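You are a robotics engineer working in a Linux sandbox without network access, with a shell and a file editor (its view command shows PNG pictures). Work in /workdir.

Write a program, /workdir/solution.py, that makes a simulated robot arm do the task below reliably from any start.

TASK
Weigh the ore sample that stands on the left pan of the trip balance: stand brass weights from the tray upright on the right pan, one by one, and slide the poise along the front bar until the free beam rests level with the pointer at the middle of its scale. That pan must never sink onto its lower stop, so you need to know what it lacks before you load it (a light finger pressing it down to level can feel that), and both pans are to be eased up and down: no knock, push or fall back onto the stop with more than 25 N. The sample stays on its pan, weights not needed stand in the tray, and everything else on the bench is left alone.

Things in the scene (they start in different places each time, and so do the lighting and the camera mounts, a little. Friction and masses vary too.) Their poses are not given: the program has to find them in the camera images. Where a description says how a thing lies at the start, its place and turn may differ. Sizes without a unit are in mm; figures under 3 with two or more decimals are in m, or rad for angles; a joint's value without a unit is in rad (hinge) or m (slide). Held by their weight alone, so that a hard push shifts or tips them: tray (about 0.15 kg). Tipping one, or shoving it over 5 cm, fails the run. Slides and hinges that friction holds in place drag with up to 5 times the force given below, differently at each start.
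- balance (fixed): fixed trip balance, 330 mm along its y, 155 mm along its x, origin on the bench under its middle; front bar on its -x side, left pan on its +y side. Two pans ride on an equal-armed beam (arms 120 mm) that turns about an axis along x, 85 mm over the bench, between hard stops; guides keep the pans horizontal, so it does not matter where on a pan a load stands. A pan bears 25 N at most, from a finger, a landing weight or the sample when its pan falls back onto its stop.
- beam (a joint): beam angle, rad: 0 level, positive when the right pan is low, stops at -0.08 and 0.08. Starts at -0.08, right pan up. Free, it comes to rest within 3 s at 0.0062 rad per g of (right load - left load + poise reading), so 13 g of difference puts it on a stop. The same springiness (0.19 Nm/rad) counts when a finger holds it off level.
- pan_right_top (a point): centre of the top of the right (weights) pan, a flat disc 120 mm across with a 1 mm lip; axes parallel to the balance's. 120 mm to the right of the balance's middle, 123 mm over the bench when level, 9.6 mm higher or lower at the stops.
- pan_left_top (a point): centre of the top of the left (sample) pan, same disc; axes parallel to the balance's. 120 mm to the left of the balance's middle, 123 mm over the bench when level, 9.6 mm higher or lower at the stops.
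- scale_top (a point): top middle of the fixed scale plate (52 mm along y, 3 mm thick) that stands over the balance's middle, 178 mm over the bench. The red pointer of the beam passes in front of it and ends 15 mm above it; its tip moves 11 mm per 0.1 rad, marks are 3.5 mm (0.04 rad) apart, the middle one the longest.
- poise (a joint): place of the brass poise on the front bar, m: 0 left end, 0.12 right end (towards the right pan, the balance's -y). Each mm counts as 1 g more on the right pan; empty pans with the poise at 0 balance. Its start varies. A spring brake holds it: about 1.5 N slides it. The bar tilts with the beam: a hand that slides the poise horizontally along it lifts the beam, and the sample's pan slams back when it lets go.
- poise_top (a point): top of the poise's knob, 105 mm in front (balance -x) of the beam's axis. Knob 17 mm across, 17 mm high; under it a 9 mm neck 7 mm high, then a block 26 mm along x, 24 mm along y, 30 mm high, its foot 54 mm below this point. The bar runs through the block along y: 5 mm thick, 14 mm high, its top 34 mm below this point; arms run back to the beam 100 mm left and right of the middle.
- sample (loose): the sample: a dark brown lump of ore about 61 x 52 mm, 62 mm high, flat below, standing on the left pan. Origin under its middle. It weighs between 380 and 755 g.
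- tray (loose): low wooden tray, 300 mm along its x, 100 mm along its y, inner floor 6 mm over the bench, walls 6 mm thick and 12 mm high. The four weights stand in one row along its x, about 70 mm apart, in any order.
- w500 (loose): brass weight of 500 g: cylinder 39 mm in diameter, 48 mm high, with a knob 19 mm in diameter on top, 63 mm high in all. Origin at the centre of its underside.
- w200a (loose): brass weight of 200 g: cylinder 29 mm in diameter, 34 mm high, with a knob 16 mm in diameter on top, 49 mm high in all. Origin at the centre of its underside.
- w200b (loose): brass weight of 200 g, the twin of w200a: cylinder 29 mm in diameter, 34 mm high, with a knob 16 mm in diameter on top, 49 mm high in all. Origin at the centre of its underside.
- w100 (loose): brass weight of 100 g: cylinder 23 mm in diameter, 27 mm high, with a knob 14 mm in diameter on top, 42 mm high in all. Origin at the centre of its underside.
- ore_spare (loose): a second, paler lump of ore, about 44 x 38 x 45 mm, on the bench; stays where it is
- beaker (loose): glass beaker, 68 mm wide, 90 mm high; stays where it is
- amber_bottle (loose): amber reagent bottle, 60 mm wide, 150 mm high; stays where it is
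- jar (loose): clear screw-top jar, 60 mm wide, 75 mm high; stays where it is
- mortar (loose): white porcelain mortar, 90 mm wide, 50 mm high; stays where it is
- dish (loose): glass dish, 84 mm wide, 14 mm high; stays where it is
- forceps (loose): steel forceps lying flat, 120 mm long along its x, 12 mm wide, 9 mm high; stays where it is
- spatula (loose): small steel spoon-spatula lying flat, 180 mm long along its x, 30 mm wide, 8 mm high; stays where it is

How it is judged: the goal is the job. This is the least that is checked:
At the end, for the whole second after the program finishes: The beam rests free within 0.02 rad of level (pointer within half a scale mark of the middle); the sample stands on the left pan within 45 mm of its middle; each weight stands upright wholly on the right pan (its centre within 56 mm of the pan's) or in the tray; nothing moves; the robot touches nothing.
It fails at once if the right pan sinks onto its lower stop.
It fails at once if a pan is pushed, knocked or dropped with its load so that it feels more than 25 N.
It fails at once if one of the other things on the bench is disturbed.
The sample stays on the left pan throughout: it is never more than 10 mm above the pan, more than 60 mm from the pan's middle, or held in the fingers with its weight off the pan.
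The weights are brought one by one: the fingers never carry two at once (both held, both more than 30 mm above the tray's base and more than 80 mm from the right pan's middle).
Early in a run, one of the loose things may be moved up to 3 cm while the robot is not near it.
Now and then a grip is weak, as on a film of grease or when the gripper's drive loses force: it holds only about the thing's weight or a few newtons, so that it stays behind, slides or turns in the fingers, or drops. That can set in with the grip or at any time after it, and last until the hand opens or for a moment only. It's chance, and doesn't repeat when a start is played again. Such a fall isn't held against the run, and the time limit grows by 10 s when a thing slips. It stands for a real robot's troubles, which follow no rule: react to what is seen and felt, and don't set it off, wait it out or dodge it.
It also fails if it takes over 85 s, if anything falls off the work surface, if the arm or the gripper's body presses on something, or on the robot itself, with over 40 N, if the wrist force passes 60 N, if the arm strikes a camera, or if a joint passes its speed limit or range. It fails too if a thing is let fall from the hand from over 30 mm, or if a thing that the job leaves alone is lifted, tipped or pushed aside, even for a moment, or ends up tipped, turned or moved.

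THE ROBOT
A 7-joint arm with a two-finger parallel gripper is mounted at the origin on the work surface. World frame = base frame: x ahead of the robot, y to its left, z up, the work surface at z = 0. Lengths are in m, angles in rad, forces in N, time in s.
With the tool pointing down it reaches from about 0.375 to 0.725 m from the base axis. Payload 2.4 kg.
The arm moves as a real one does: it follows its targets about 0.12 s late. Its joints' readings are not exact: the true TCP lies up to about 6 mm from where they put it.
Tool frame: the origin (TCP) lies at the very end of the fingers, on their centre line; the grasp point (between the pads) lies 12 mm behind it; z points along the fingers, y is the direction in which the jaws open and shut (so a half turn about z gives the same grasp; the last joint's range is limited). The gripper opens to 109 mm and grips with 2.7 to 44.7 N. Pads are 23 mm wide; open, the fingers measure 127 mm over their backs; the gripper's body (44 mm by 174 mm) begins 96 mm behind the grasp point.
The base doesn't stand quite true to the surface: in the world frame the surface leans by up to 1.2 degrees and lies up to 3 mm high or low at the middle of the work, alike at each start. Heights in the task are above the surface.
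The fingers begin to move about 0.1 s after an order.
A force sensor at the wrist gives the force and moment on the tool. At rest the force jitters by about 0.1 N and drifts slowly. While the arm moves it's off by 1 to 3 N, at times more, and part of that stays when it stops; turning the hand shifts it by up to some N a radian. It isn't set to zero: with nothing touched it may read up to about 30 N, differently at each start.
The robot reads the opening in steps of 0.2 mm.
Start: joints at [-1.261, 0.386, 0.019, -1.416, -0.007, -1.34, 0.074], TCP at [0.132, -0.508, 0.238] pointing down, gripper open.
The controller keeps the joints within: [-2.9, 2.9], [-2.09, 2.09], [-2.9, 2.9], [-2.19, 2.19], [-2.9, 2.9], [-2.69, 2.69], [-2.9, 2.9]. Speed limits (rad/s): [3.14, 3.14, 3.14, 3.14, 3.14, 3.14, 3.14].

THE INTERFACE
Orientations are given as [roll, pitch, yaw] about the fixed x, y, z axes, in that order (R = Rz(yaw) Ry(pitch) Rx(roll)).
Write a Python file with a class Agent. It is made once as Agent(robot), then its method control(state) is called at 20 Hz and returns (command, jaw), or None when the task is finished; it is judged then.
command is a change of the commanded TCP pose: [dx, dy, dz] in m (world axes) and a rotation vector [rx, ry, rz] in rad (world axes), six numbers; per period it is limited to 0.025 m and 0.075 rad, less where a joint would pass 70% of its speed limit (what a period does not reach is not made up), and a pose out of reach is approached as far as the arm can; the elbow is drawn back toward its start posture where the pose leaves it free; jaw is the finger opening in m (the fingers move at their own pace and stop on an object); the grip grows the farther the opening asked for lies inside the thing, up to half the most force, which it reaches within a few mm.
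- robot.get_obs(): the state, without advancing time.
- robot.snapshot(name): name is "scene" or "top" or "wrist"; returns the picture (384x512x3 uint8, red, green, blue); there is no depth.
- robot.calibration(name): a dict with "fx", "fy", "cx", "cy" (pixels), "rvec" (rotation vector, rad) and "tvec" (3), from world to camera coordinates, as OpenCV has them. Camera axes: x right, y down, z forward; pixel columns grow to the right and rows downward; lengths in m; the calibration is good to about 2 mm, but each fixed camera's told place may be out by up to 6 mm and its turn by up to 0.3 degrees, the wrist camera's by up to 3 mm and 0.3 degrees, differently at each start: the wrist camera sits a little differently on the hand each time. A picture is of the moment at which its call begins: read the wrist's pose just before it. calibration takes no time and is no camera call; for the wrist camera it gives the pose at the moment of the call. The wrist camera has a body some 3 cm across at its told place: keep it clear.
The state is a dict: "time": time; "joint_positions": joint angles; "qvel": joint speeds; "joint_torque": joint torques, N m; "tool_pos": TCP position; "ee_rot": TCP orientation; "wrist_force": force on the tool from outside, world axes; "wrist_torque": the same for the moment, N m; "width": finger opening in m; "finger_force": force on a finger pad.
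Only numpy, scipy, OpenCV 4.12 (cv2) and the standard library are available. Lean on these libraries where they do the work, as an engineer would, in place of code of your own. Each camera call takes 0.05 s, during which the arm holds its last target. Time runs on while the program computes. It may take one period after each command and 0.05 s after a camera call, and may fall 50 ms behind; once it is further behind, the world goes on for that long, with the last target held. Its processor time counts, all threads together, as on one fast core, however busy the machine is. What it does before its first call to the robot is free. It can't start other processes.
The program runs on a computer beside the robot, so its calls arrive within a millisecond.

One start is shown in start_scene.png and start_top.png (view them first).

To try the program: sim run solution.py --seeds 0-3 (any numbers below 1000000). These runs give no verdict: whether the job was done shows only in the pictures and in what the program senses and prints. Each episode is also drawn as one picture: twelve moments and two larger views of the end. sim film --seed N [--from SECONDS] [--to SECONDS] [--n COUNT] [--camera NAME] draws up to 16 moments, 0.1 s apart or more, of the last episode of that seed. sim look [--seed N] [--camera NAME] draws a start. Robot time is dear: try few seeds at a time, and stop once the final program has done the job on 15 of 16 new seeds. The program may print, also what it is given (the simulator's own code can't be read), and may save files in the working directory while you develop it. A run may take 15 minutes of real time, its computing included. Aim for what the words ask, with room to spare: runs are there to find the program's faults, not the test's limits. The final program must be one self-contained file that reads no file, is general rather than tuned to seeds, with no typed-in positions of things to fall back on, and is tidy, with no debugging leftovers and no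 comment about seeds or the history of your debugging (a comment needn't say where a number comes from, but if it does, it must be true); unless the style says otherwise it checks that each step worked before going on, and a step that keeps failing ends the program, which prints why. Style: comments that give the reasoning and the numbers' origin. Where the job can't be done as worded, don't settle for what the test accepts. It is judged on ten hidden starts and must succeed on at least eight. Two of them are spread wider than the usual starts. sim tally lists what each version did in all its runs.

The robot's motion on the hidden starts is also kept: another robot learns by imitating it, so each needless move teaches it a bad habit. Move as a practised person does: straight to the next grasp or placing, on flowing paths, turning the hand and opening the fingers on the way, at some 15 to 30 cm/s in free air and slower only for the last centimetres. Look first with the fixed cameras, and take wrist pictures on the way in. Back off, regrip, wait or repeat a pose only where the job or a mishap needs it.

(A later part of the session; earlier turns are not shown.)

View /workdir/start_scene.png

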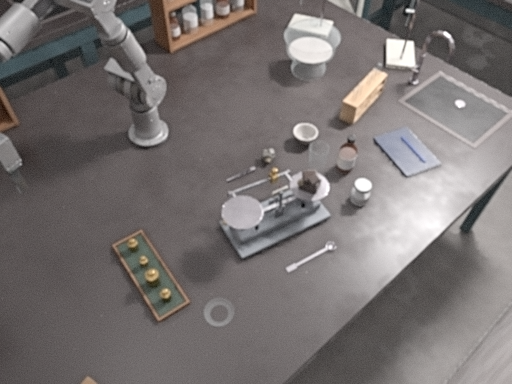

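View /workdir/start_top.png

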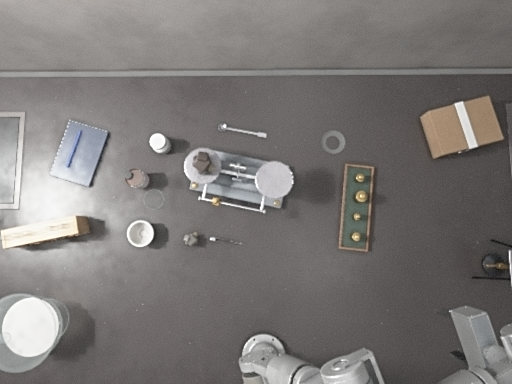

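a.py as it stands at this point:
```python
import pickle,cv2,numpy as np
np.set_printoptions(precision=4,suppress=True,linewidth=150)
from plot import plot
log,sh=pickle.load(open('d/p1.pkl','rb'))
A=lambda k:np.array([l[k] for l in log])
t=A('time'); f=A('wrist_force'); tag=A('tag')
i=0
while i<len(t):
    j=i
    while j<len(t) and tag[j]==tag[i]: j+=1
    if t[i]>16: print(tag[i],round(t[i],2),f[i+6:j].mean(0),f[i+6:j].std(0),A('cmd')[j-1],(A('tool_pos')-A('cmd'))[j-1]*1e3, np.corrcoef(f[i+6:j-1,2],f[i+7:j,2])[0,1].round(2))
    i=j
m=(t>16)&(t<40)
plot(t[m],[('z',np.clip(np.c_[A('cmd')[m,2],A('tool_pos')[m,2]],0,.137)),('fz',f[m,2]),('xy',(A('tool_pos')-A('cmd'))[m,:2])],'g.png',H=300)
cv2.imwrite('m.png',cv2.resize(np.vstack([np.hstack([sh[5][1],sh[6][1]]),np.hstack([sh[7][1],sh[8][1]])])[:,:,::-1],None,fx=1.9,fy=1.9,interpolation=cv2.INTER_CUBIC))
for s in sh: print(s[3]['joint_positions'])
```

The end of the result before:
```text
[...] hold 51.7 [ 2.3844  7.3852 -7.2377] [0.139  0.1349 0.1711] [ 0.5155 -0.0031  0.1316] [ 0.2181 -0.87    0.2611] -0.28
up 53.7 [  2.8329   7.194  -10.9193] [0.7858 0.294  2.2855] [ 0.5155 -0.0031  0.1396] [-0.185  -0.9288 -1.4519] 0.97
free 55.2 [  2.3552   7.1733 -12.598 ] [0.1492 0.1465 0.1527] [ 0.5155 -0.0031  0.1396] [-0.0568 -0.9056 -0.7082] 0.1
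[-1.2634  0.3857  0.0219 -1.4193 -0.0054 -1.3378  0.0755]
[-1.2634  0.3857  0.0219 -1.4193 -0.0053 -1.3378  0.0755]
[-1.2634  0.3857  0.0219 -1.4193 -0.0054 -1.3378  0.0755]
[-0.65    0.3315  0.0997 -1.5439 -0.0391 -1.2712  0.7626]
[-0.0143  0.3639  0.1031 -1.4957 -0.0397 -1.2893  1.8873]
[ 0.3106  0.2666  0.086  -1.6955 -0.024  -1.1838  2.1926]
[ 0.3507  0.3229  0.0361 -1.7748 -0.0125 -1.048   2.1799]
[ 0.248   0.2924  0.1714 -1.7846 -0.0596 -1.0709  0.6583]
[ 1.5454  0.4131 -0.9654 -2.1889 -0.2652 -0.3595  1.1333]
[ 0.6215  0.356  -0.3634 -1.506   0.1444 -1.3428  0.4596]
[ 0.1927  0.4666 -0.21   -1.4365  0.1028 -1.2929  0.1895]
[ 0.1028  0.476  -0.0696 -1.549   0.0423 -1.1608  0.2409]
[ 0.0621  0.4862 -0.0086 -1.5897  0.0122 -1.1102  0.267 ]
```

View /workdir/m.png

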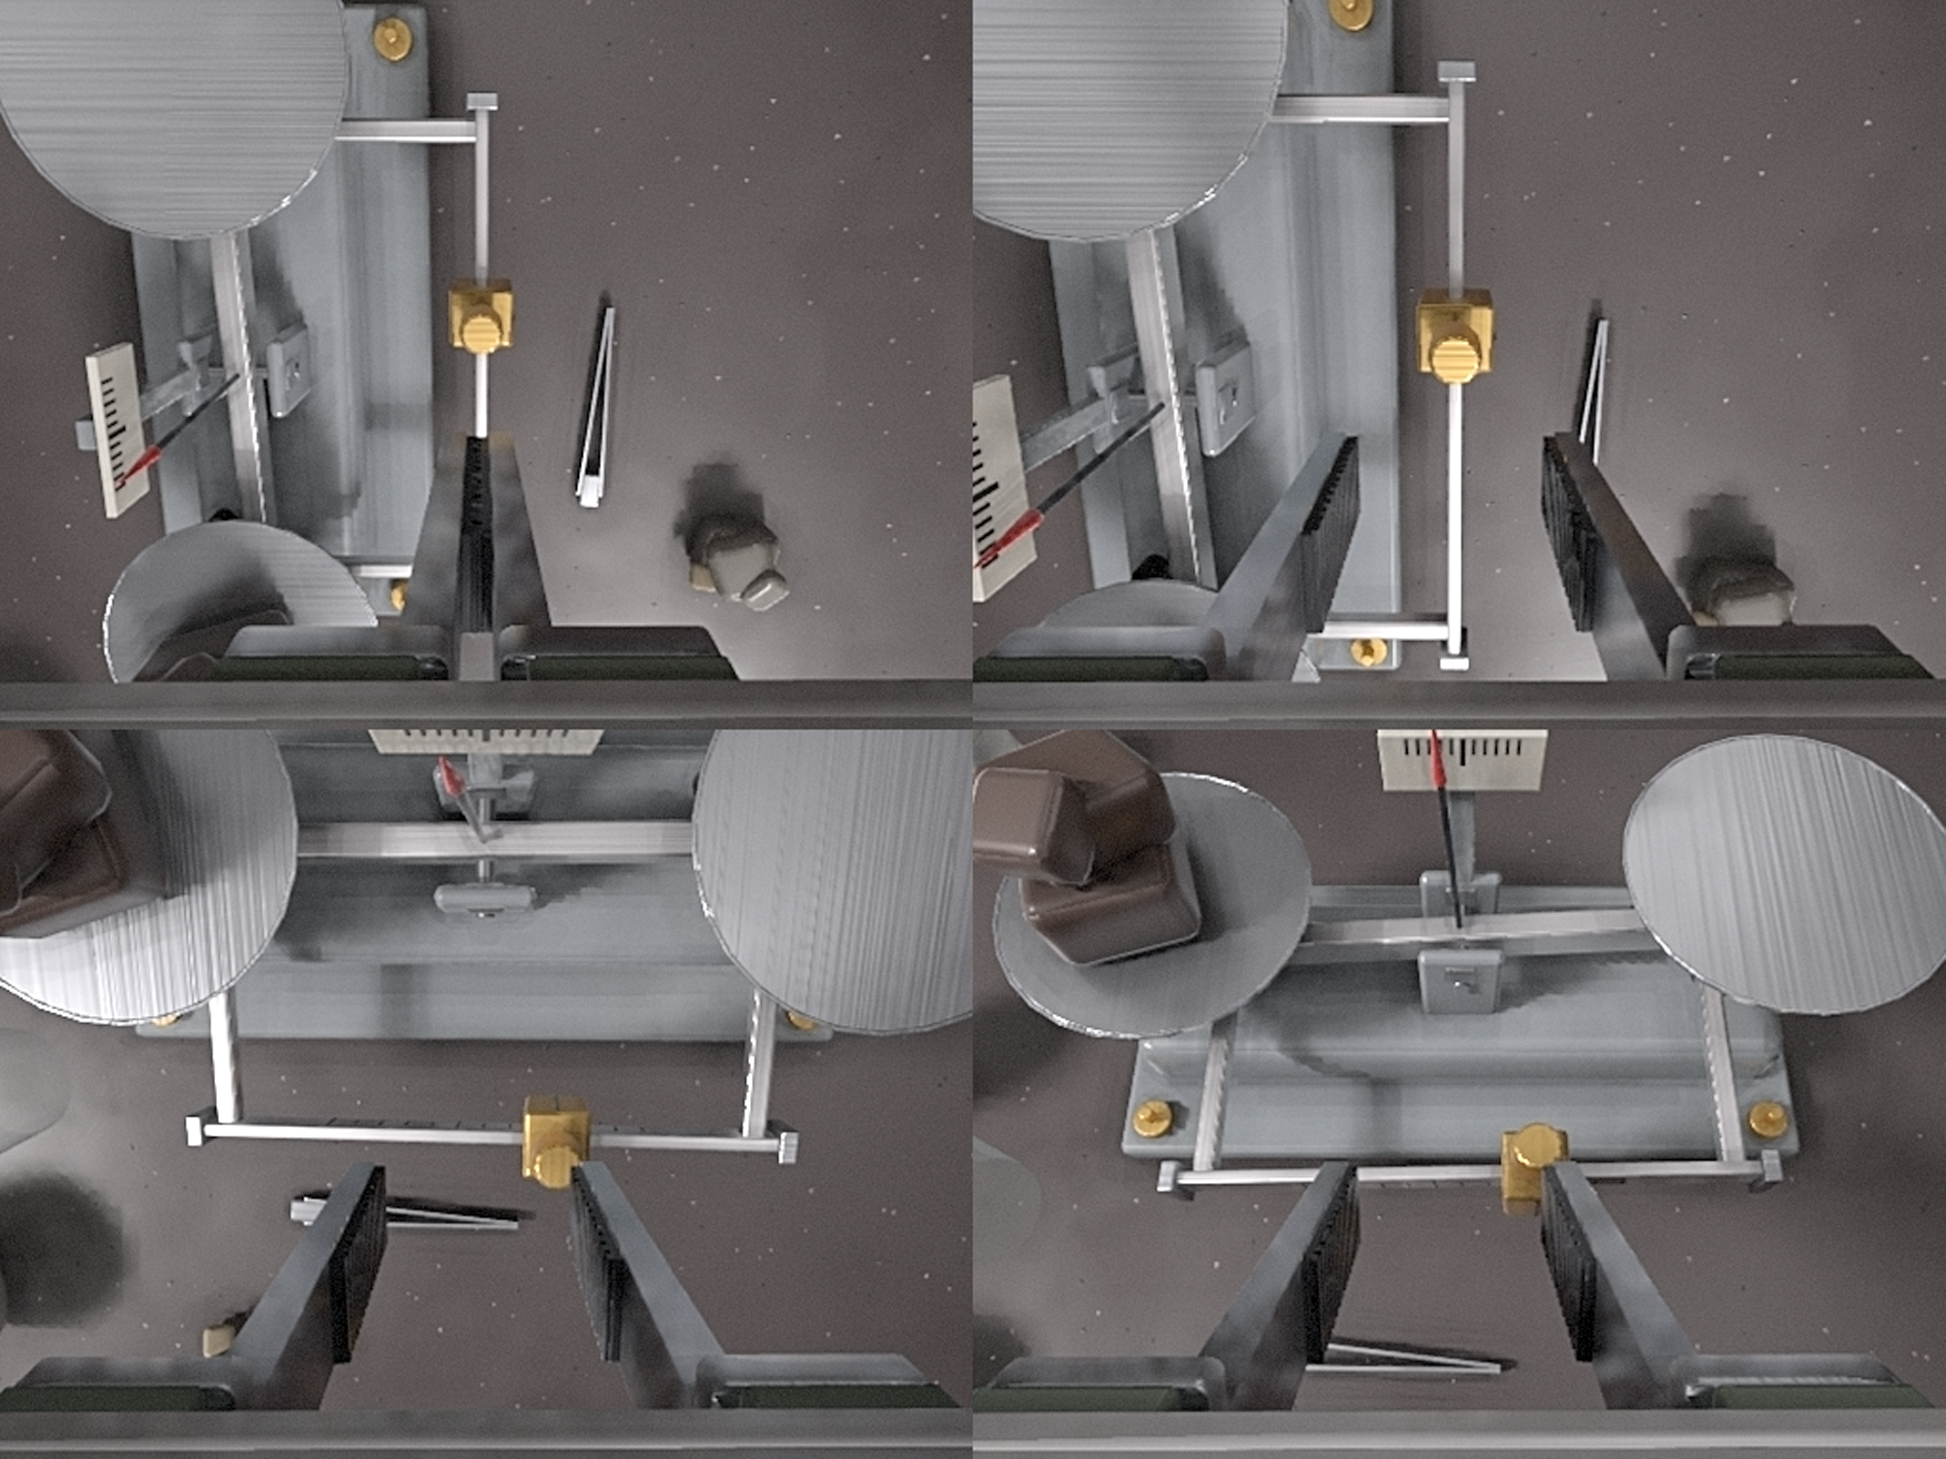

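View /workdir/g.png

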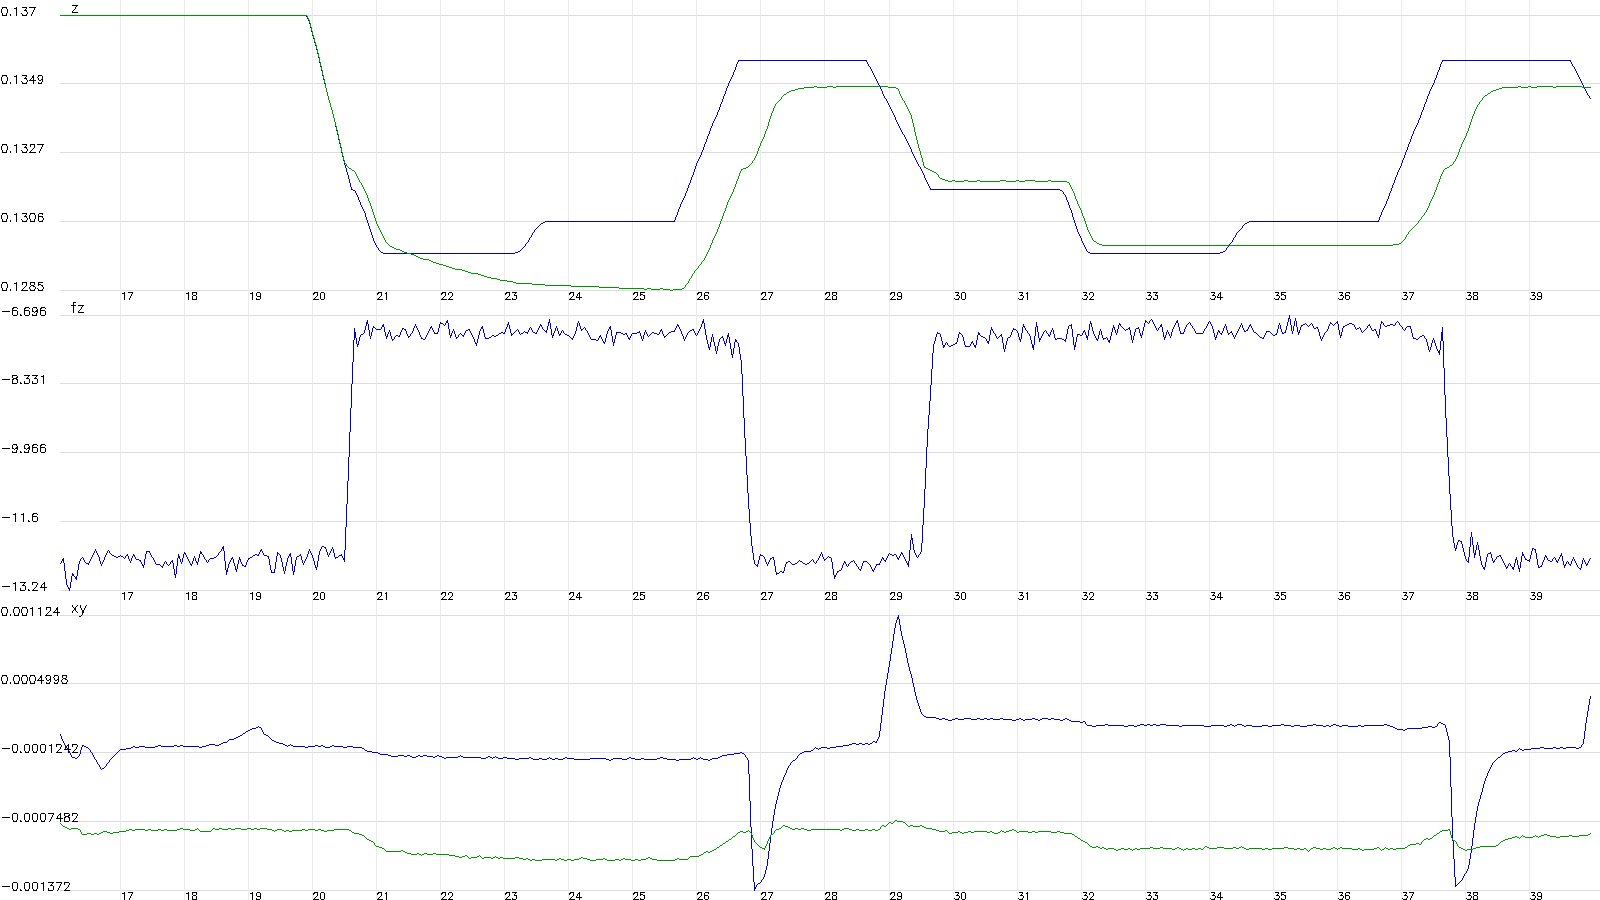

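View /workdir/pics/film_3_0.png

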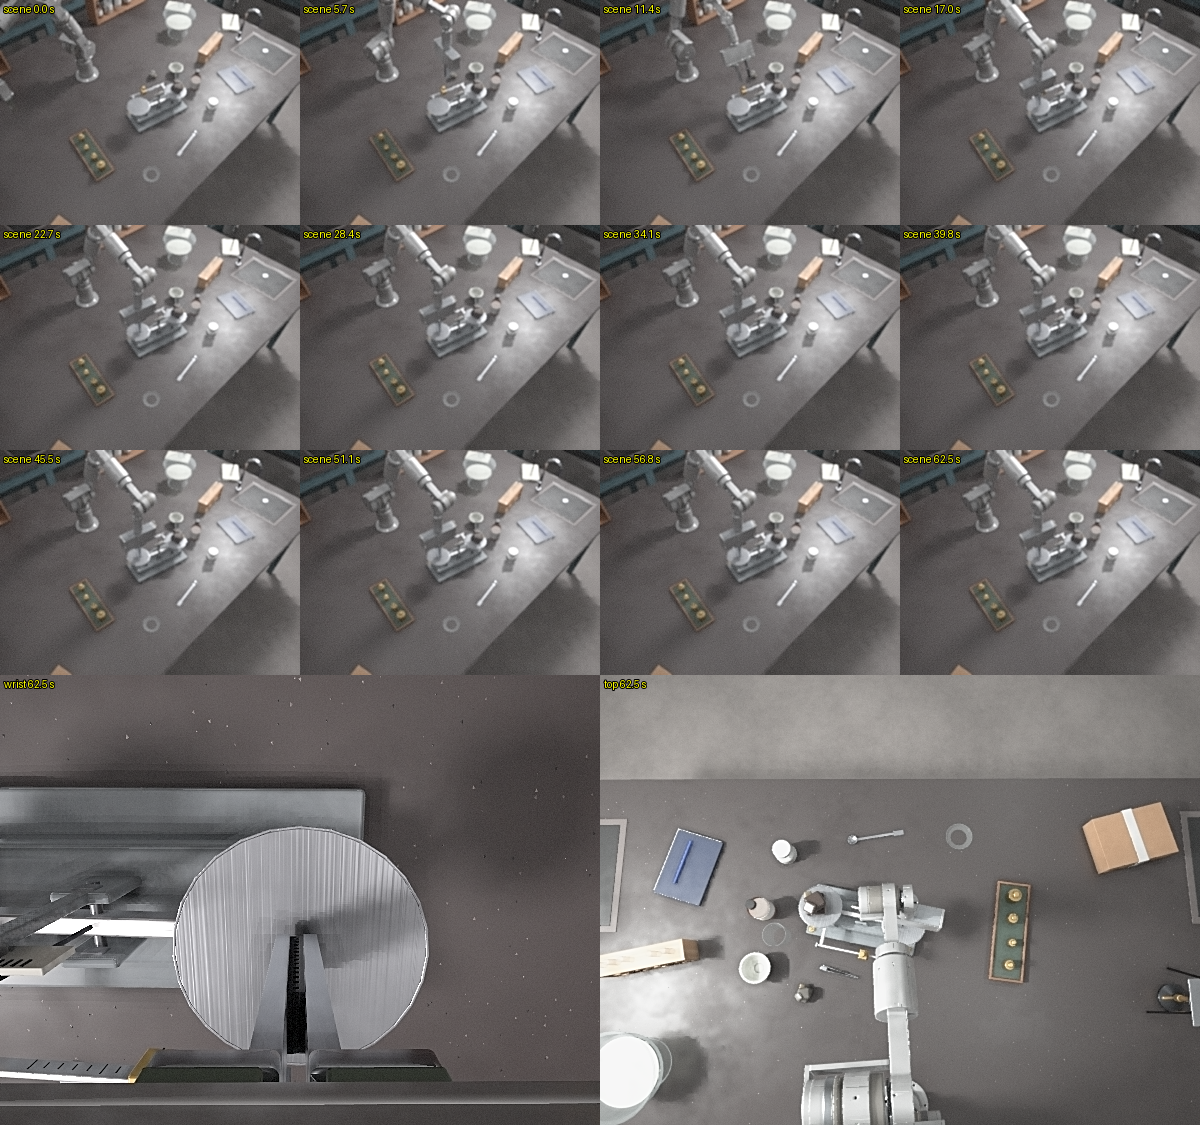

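```bash
cd /workdir; cat > a.py <<'E'
import pickle,cv2,numpy as np
from scipy.spatial.transform import Rotation as R
np.set_printoptions(precision=4,suppress=True,linewidth=150)
log,sh=pickle.load(open('d/p1.pkl','rb'))
def ray(k,uv):
    Rm=R.from_rotvec(k['rvec']).as_matrix(); C=-Rm.T@np.array(k['tvec'])
    d=Rm.T@np.array([(uv[0]-k['cx'])/k['fx'],(uv[1]-k['cy'])/k['fy'],1]); return C,d/np.linalg.norm(d)
def tri(o):
    A=0;b=0;rs=[]
    for i,uv in o.items():
        C,d=ray(sh[i][2],(np.array(uv)+.5)/1.9-.5); P=np.eye(3)-np.outer(d,d);A=A+P;b=b+P@C;rs.append((P,C))
    x=np.linalg.solve(A,b); return x,np.array([np.linalg.norm(P@(x-C)) for P,C in rs])*1e3
P=dict(knob={5:(481,334),6:(483,360),7:(553,437),8:(566,415)},rcap={5:(482,99),6:(484,69),7:(789,417),8:(800,436)},lcap={6:(481,663),7:(194,401),8:(194,446)},
 rscrew={5:(393,39),8:(795,388),6:(377,6)},lscrew={6:(395,651),8:(180,388)},pbase={5:(237,378),6:(190,406),7:(487,108),8:(486,196)},red0={5:(156,451),6:(64,514),8:(467,56)},tip={5:(119,487),7:(443,30)},
 plateBR={5:(131,344),6:(32,377),8:(567,60)},plateBL={5:(149,489),6:(62,563),8:(411,61)},plateTR={5:(92,356),7:(598,23)},plateTL={5:(113,516),7:(375,23)})
X={k:tri(v) for k,v in P.items()}
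ey=X['lcap'][0]-X['rcap'][0]; print(ey[2]/np.linalg.norm(ey)); ey[2]=0; ey/=np.linalg.norm(ey); ex=np.cross(ey,[0,0,1]); o=X['pbase'][0]*[1,1,0]; print(o,np.arctan2(ex[1],ex[0]))
for k,(x,r) in X.items(): print(k,np.array([ex,ey,[0,0,1]])@(x-o)*1e3,r)
ims=[pickle.load(open('d/start_%d.pkl'%i,'rb'))['wrist'][0][200:384,0:512,::-1] for i in (0,1)]
cv2.imwrite('m.png',cv2.resize(np.vstack(ims),None,fx=3.5,fy=3.5,interpolation=cv2.INTER_CUBIC))
E
python3 a.py
```

View /workdir/m.png

```text
-0.08767023034133872
[0.5367 0.1117 0.    ] -0.2219347644425252
knob [-104.2326  -24.0863  127.4346] [0.8816 0.6941 0.9069 1.7977]
rcap [-104.5155 -109.8195  102.6776] [0.9241 0.6278 1.3427 0.962 ]
lcap [-104.5155  109.9494   83.336 ] [1.4614 0.6933 1.423 ]
rscrew [ -62.1339 -148.1669   24.0762] [0.3882 0.8984 0.5525]
lscrew [-62.9358 145.2641  25.6477] [1.8528 1.8528]
pbase [ 0.      0.     92.1814] [2.1165 1.0204 2.7251 1.8895]
red0 [ -0.2261   7.0466 168.2339] [1.3818 0.7517 2.124 ]
tip [ -0.8061   7.8552 197.0822] [1.4284 1.4284]
plateBR [ 10.3203 -25.4903 155.9826] [1.1711 1.2306 2.3828]
plateBL [  9.4932  25.856  156.4256] [1.0472 1.6407 2.5133]
plateTR [  6.1091 -25.4244 185.1139] [1.8753 1.8753]
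plateTL [  2.9363  19.9509 192.6544] [0.5389 0.5389]
```

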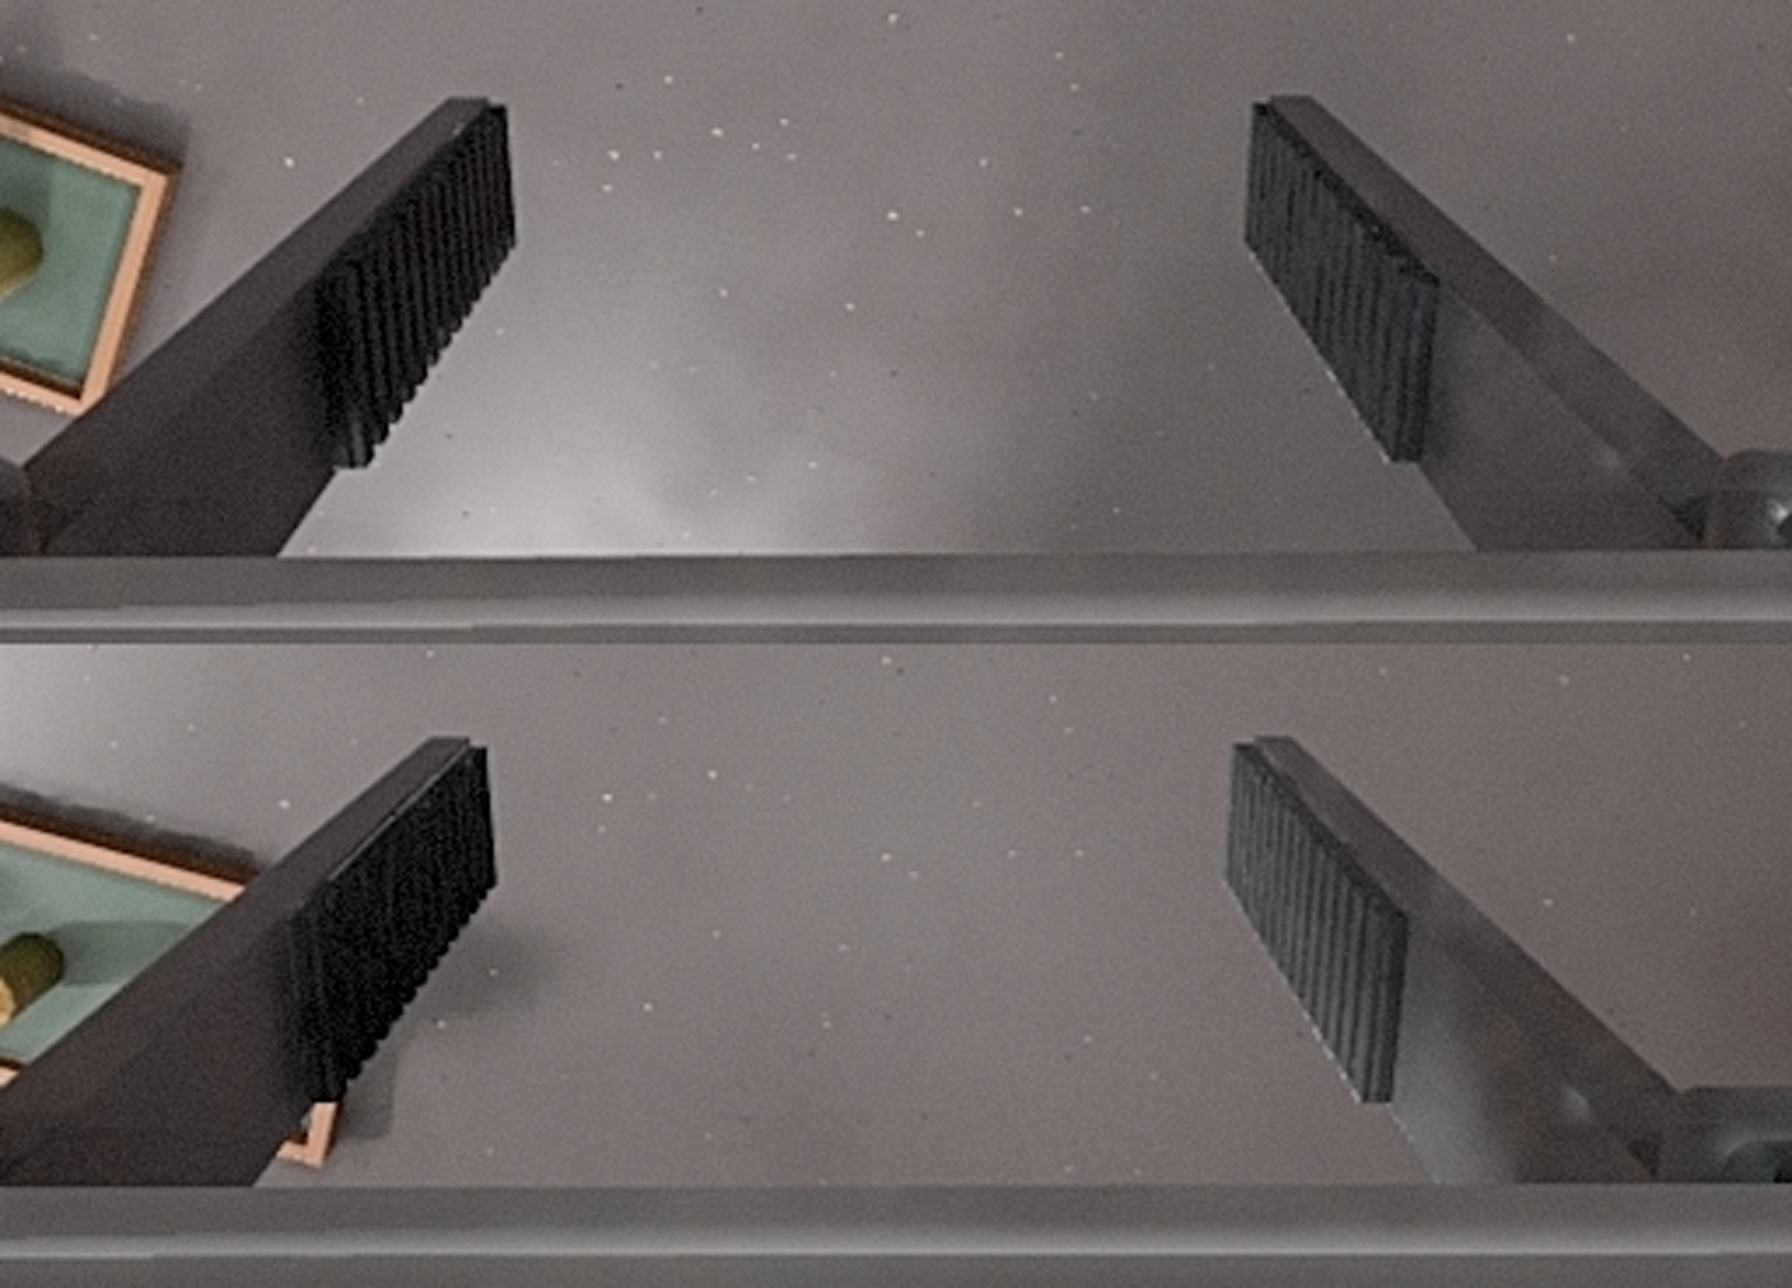

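```bash
cd /workdir; cat > vis.py <<'E'
import cv2
import numpy as np
from scipy.optimize import least_squares
from scipy.spatial.transform import Rotation
cv2.setNumThreads(1)
X, Y, Z = np.eye(3)
AXIS_Z=.085; ARM=.12; STOP=.08; PAN_Z=.123; PAN_R=.06; BAR_X=-.105

def rot(axis, angle):
    return cv2.Rodrigues(np.asarray(axis, float) * angle)[0]

class View:
    def __init__(self, image, calib):
        self.image = image
        self.R = rot(calib["rvec"], 1.0)
        self.eye = -self.R.T @ np.asarray(calib["tvec"], float)
        self.f = np.array([calib["fx"], calib["fy"]])
        self.c = np.array([calib["cx"], calib["cy"]])
        self.hidden = np.zeros(image.shape[:2], np.uint8)
        self.smooth = cv2.GaussianBlur(image.astype(np.float32), (0, 0), 0.8)
    def project(self, pts):
        cam = (pts - self.eye) @ self.R.T
        return cam[..., :2] / np.maximum(cam[..., 2:], 1e-3) * self.f + self.c
    def on_plane(self, pixel, point, normal=Z):
        ray = self.R.T @ np.append((pixel - self.c) / self.f, 1.0)
        return self.eye + ray * ((point - self.eye) @ normal) / (ray @ normal)
def sample(image, px, border=0):
    return cv2.remap(image, px.astype(np.float32), None, cv2.INTER_LINEAR, borderMode=cv2.BORDER_CONSTANT, borderValue=border)
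E
cat > a.py <<'E'
import pickle
from vis import *
log,sh=pickle.load(open('d/p1.pkl','rb'))
o=np.array([.5367,.1117,0]);Rb=rot(Z,-.2219)
out=[]
for i in (5,6,8):
    v=View(sh[i][1],sh[i][2]); y,z=np.meshgrid(np.arange(.04,-.04,-.0002),np.arange(.205,.14,-.0002))
    out.append(sample(v.image,v.project(o+np.stack([0*y+.009,y,z],-1)@Rb.T)))
a=np.hstack(out)
out=[]
for i in (5,6,7):
    v=View(sh[i][1],sh[i][2]); y,x=np.meshgrid(np.arange(.15,-.15,-.00025),np.arange(-.06,-.125,-.00025))
    out.append(sample(v.image,v.project(o+np.stack([x,y,.092-.08*y],-1)@Rb.T))[:,:1200])
b=np.vstack(out)
c=cv2.resize(sh[3][1][40:200,0:300],None,fx=4,fy=4,interpolation=cv2.INTER_CUBIC)
cv2.imwrite('m.png',np.vstack([a[:,:1200],b,c])[:,:,::-1])
h=cv2.cvtColor(sh[3][1],cv2.COLOR_RGB2HSV)
for u,v in [(35,88),(50,92),(72,92),(122,114),(137,116),(160,120),(160,73),(280,215),(300,150),(400,100),(150,100)]: print((u,v),sh[3][1][v,u],h[v,u])
E
python3 a.py
```

View /workdir/m.png

```text
(35, 88) [216 178 112] [ 19 123 216]
(50, 92) [180 146  89] [ 19 129 180]
(72, 92) [89 81 43] [ 25 132  89]
(122, 114) [155 120  64] [ 18 150 155]
(137, 116) [95 86 51] [ 24 118  95]
(160, 120) [113 129 117] [ 68  32 129]
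(160, 73) [190 152 129] [ 11  82 190]
(280, 215) [125  97  83] [ 10  86 125]
(300, 150) [116 114 101] [ 26  33 116]
(400, 100) [121 113 112] [  3  19 121]
(150, 100) [111 126 115] [ 68  30 126]
```

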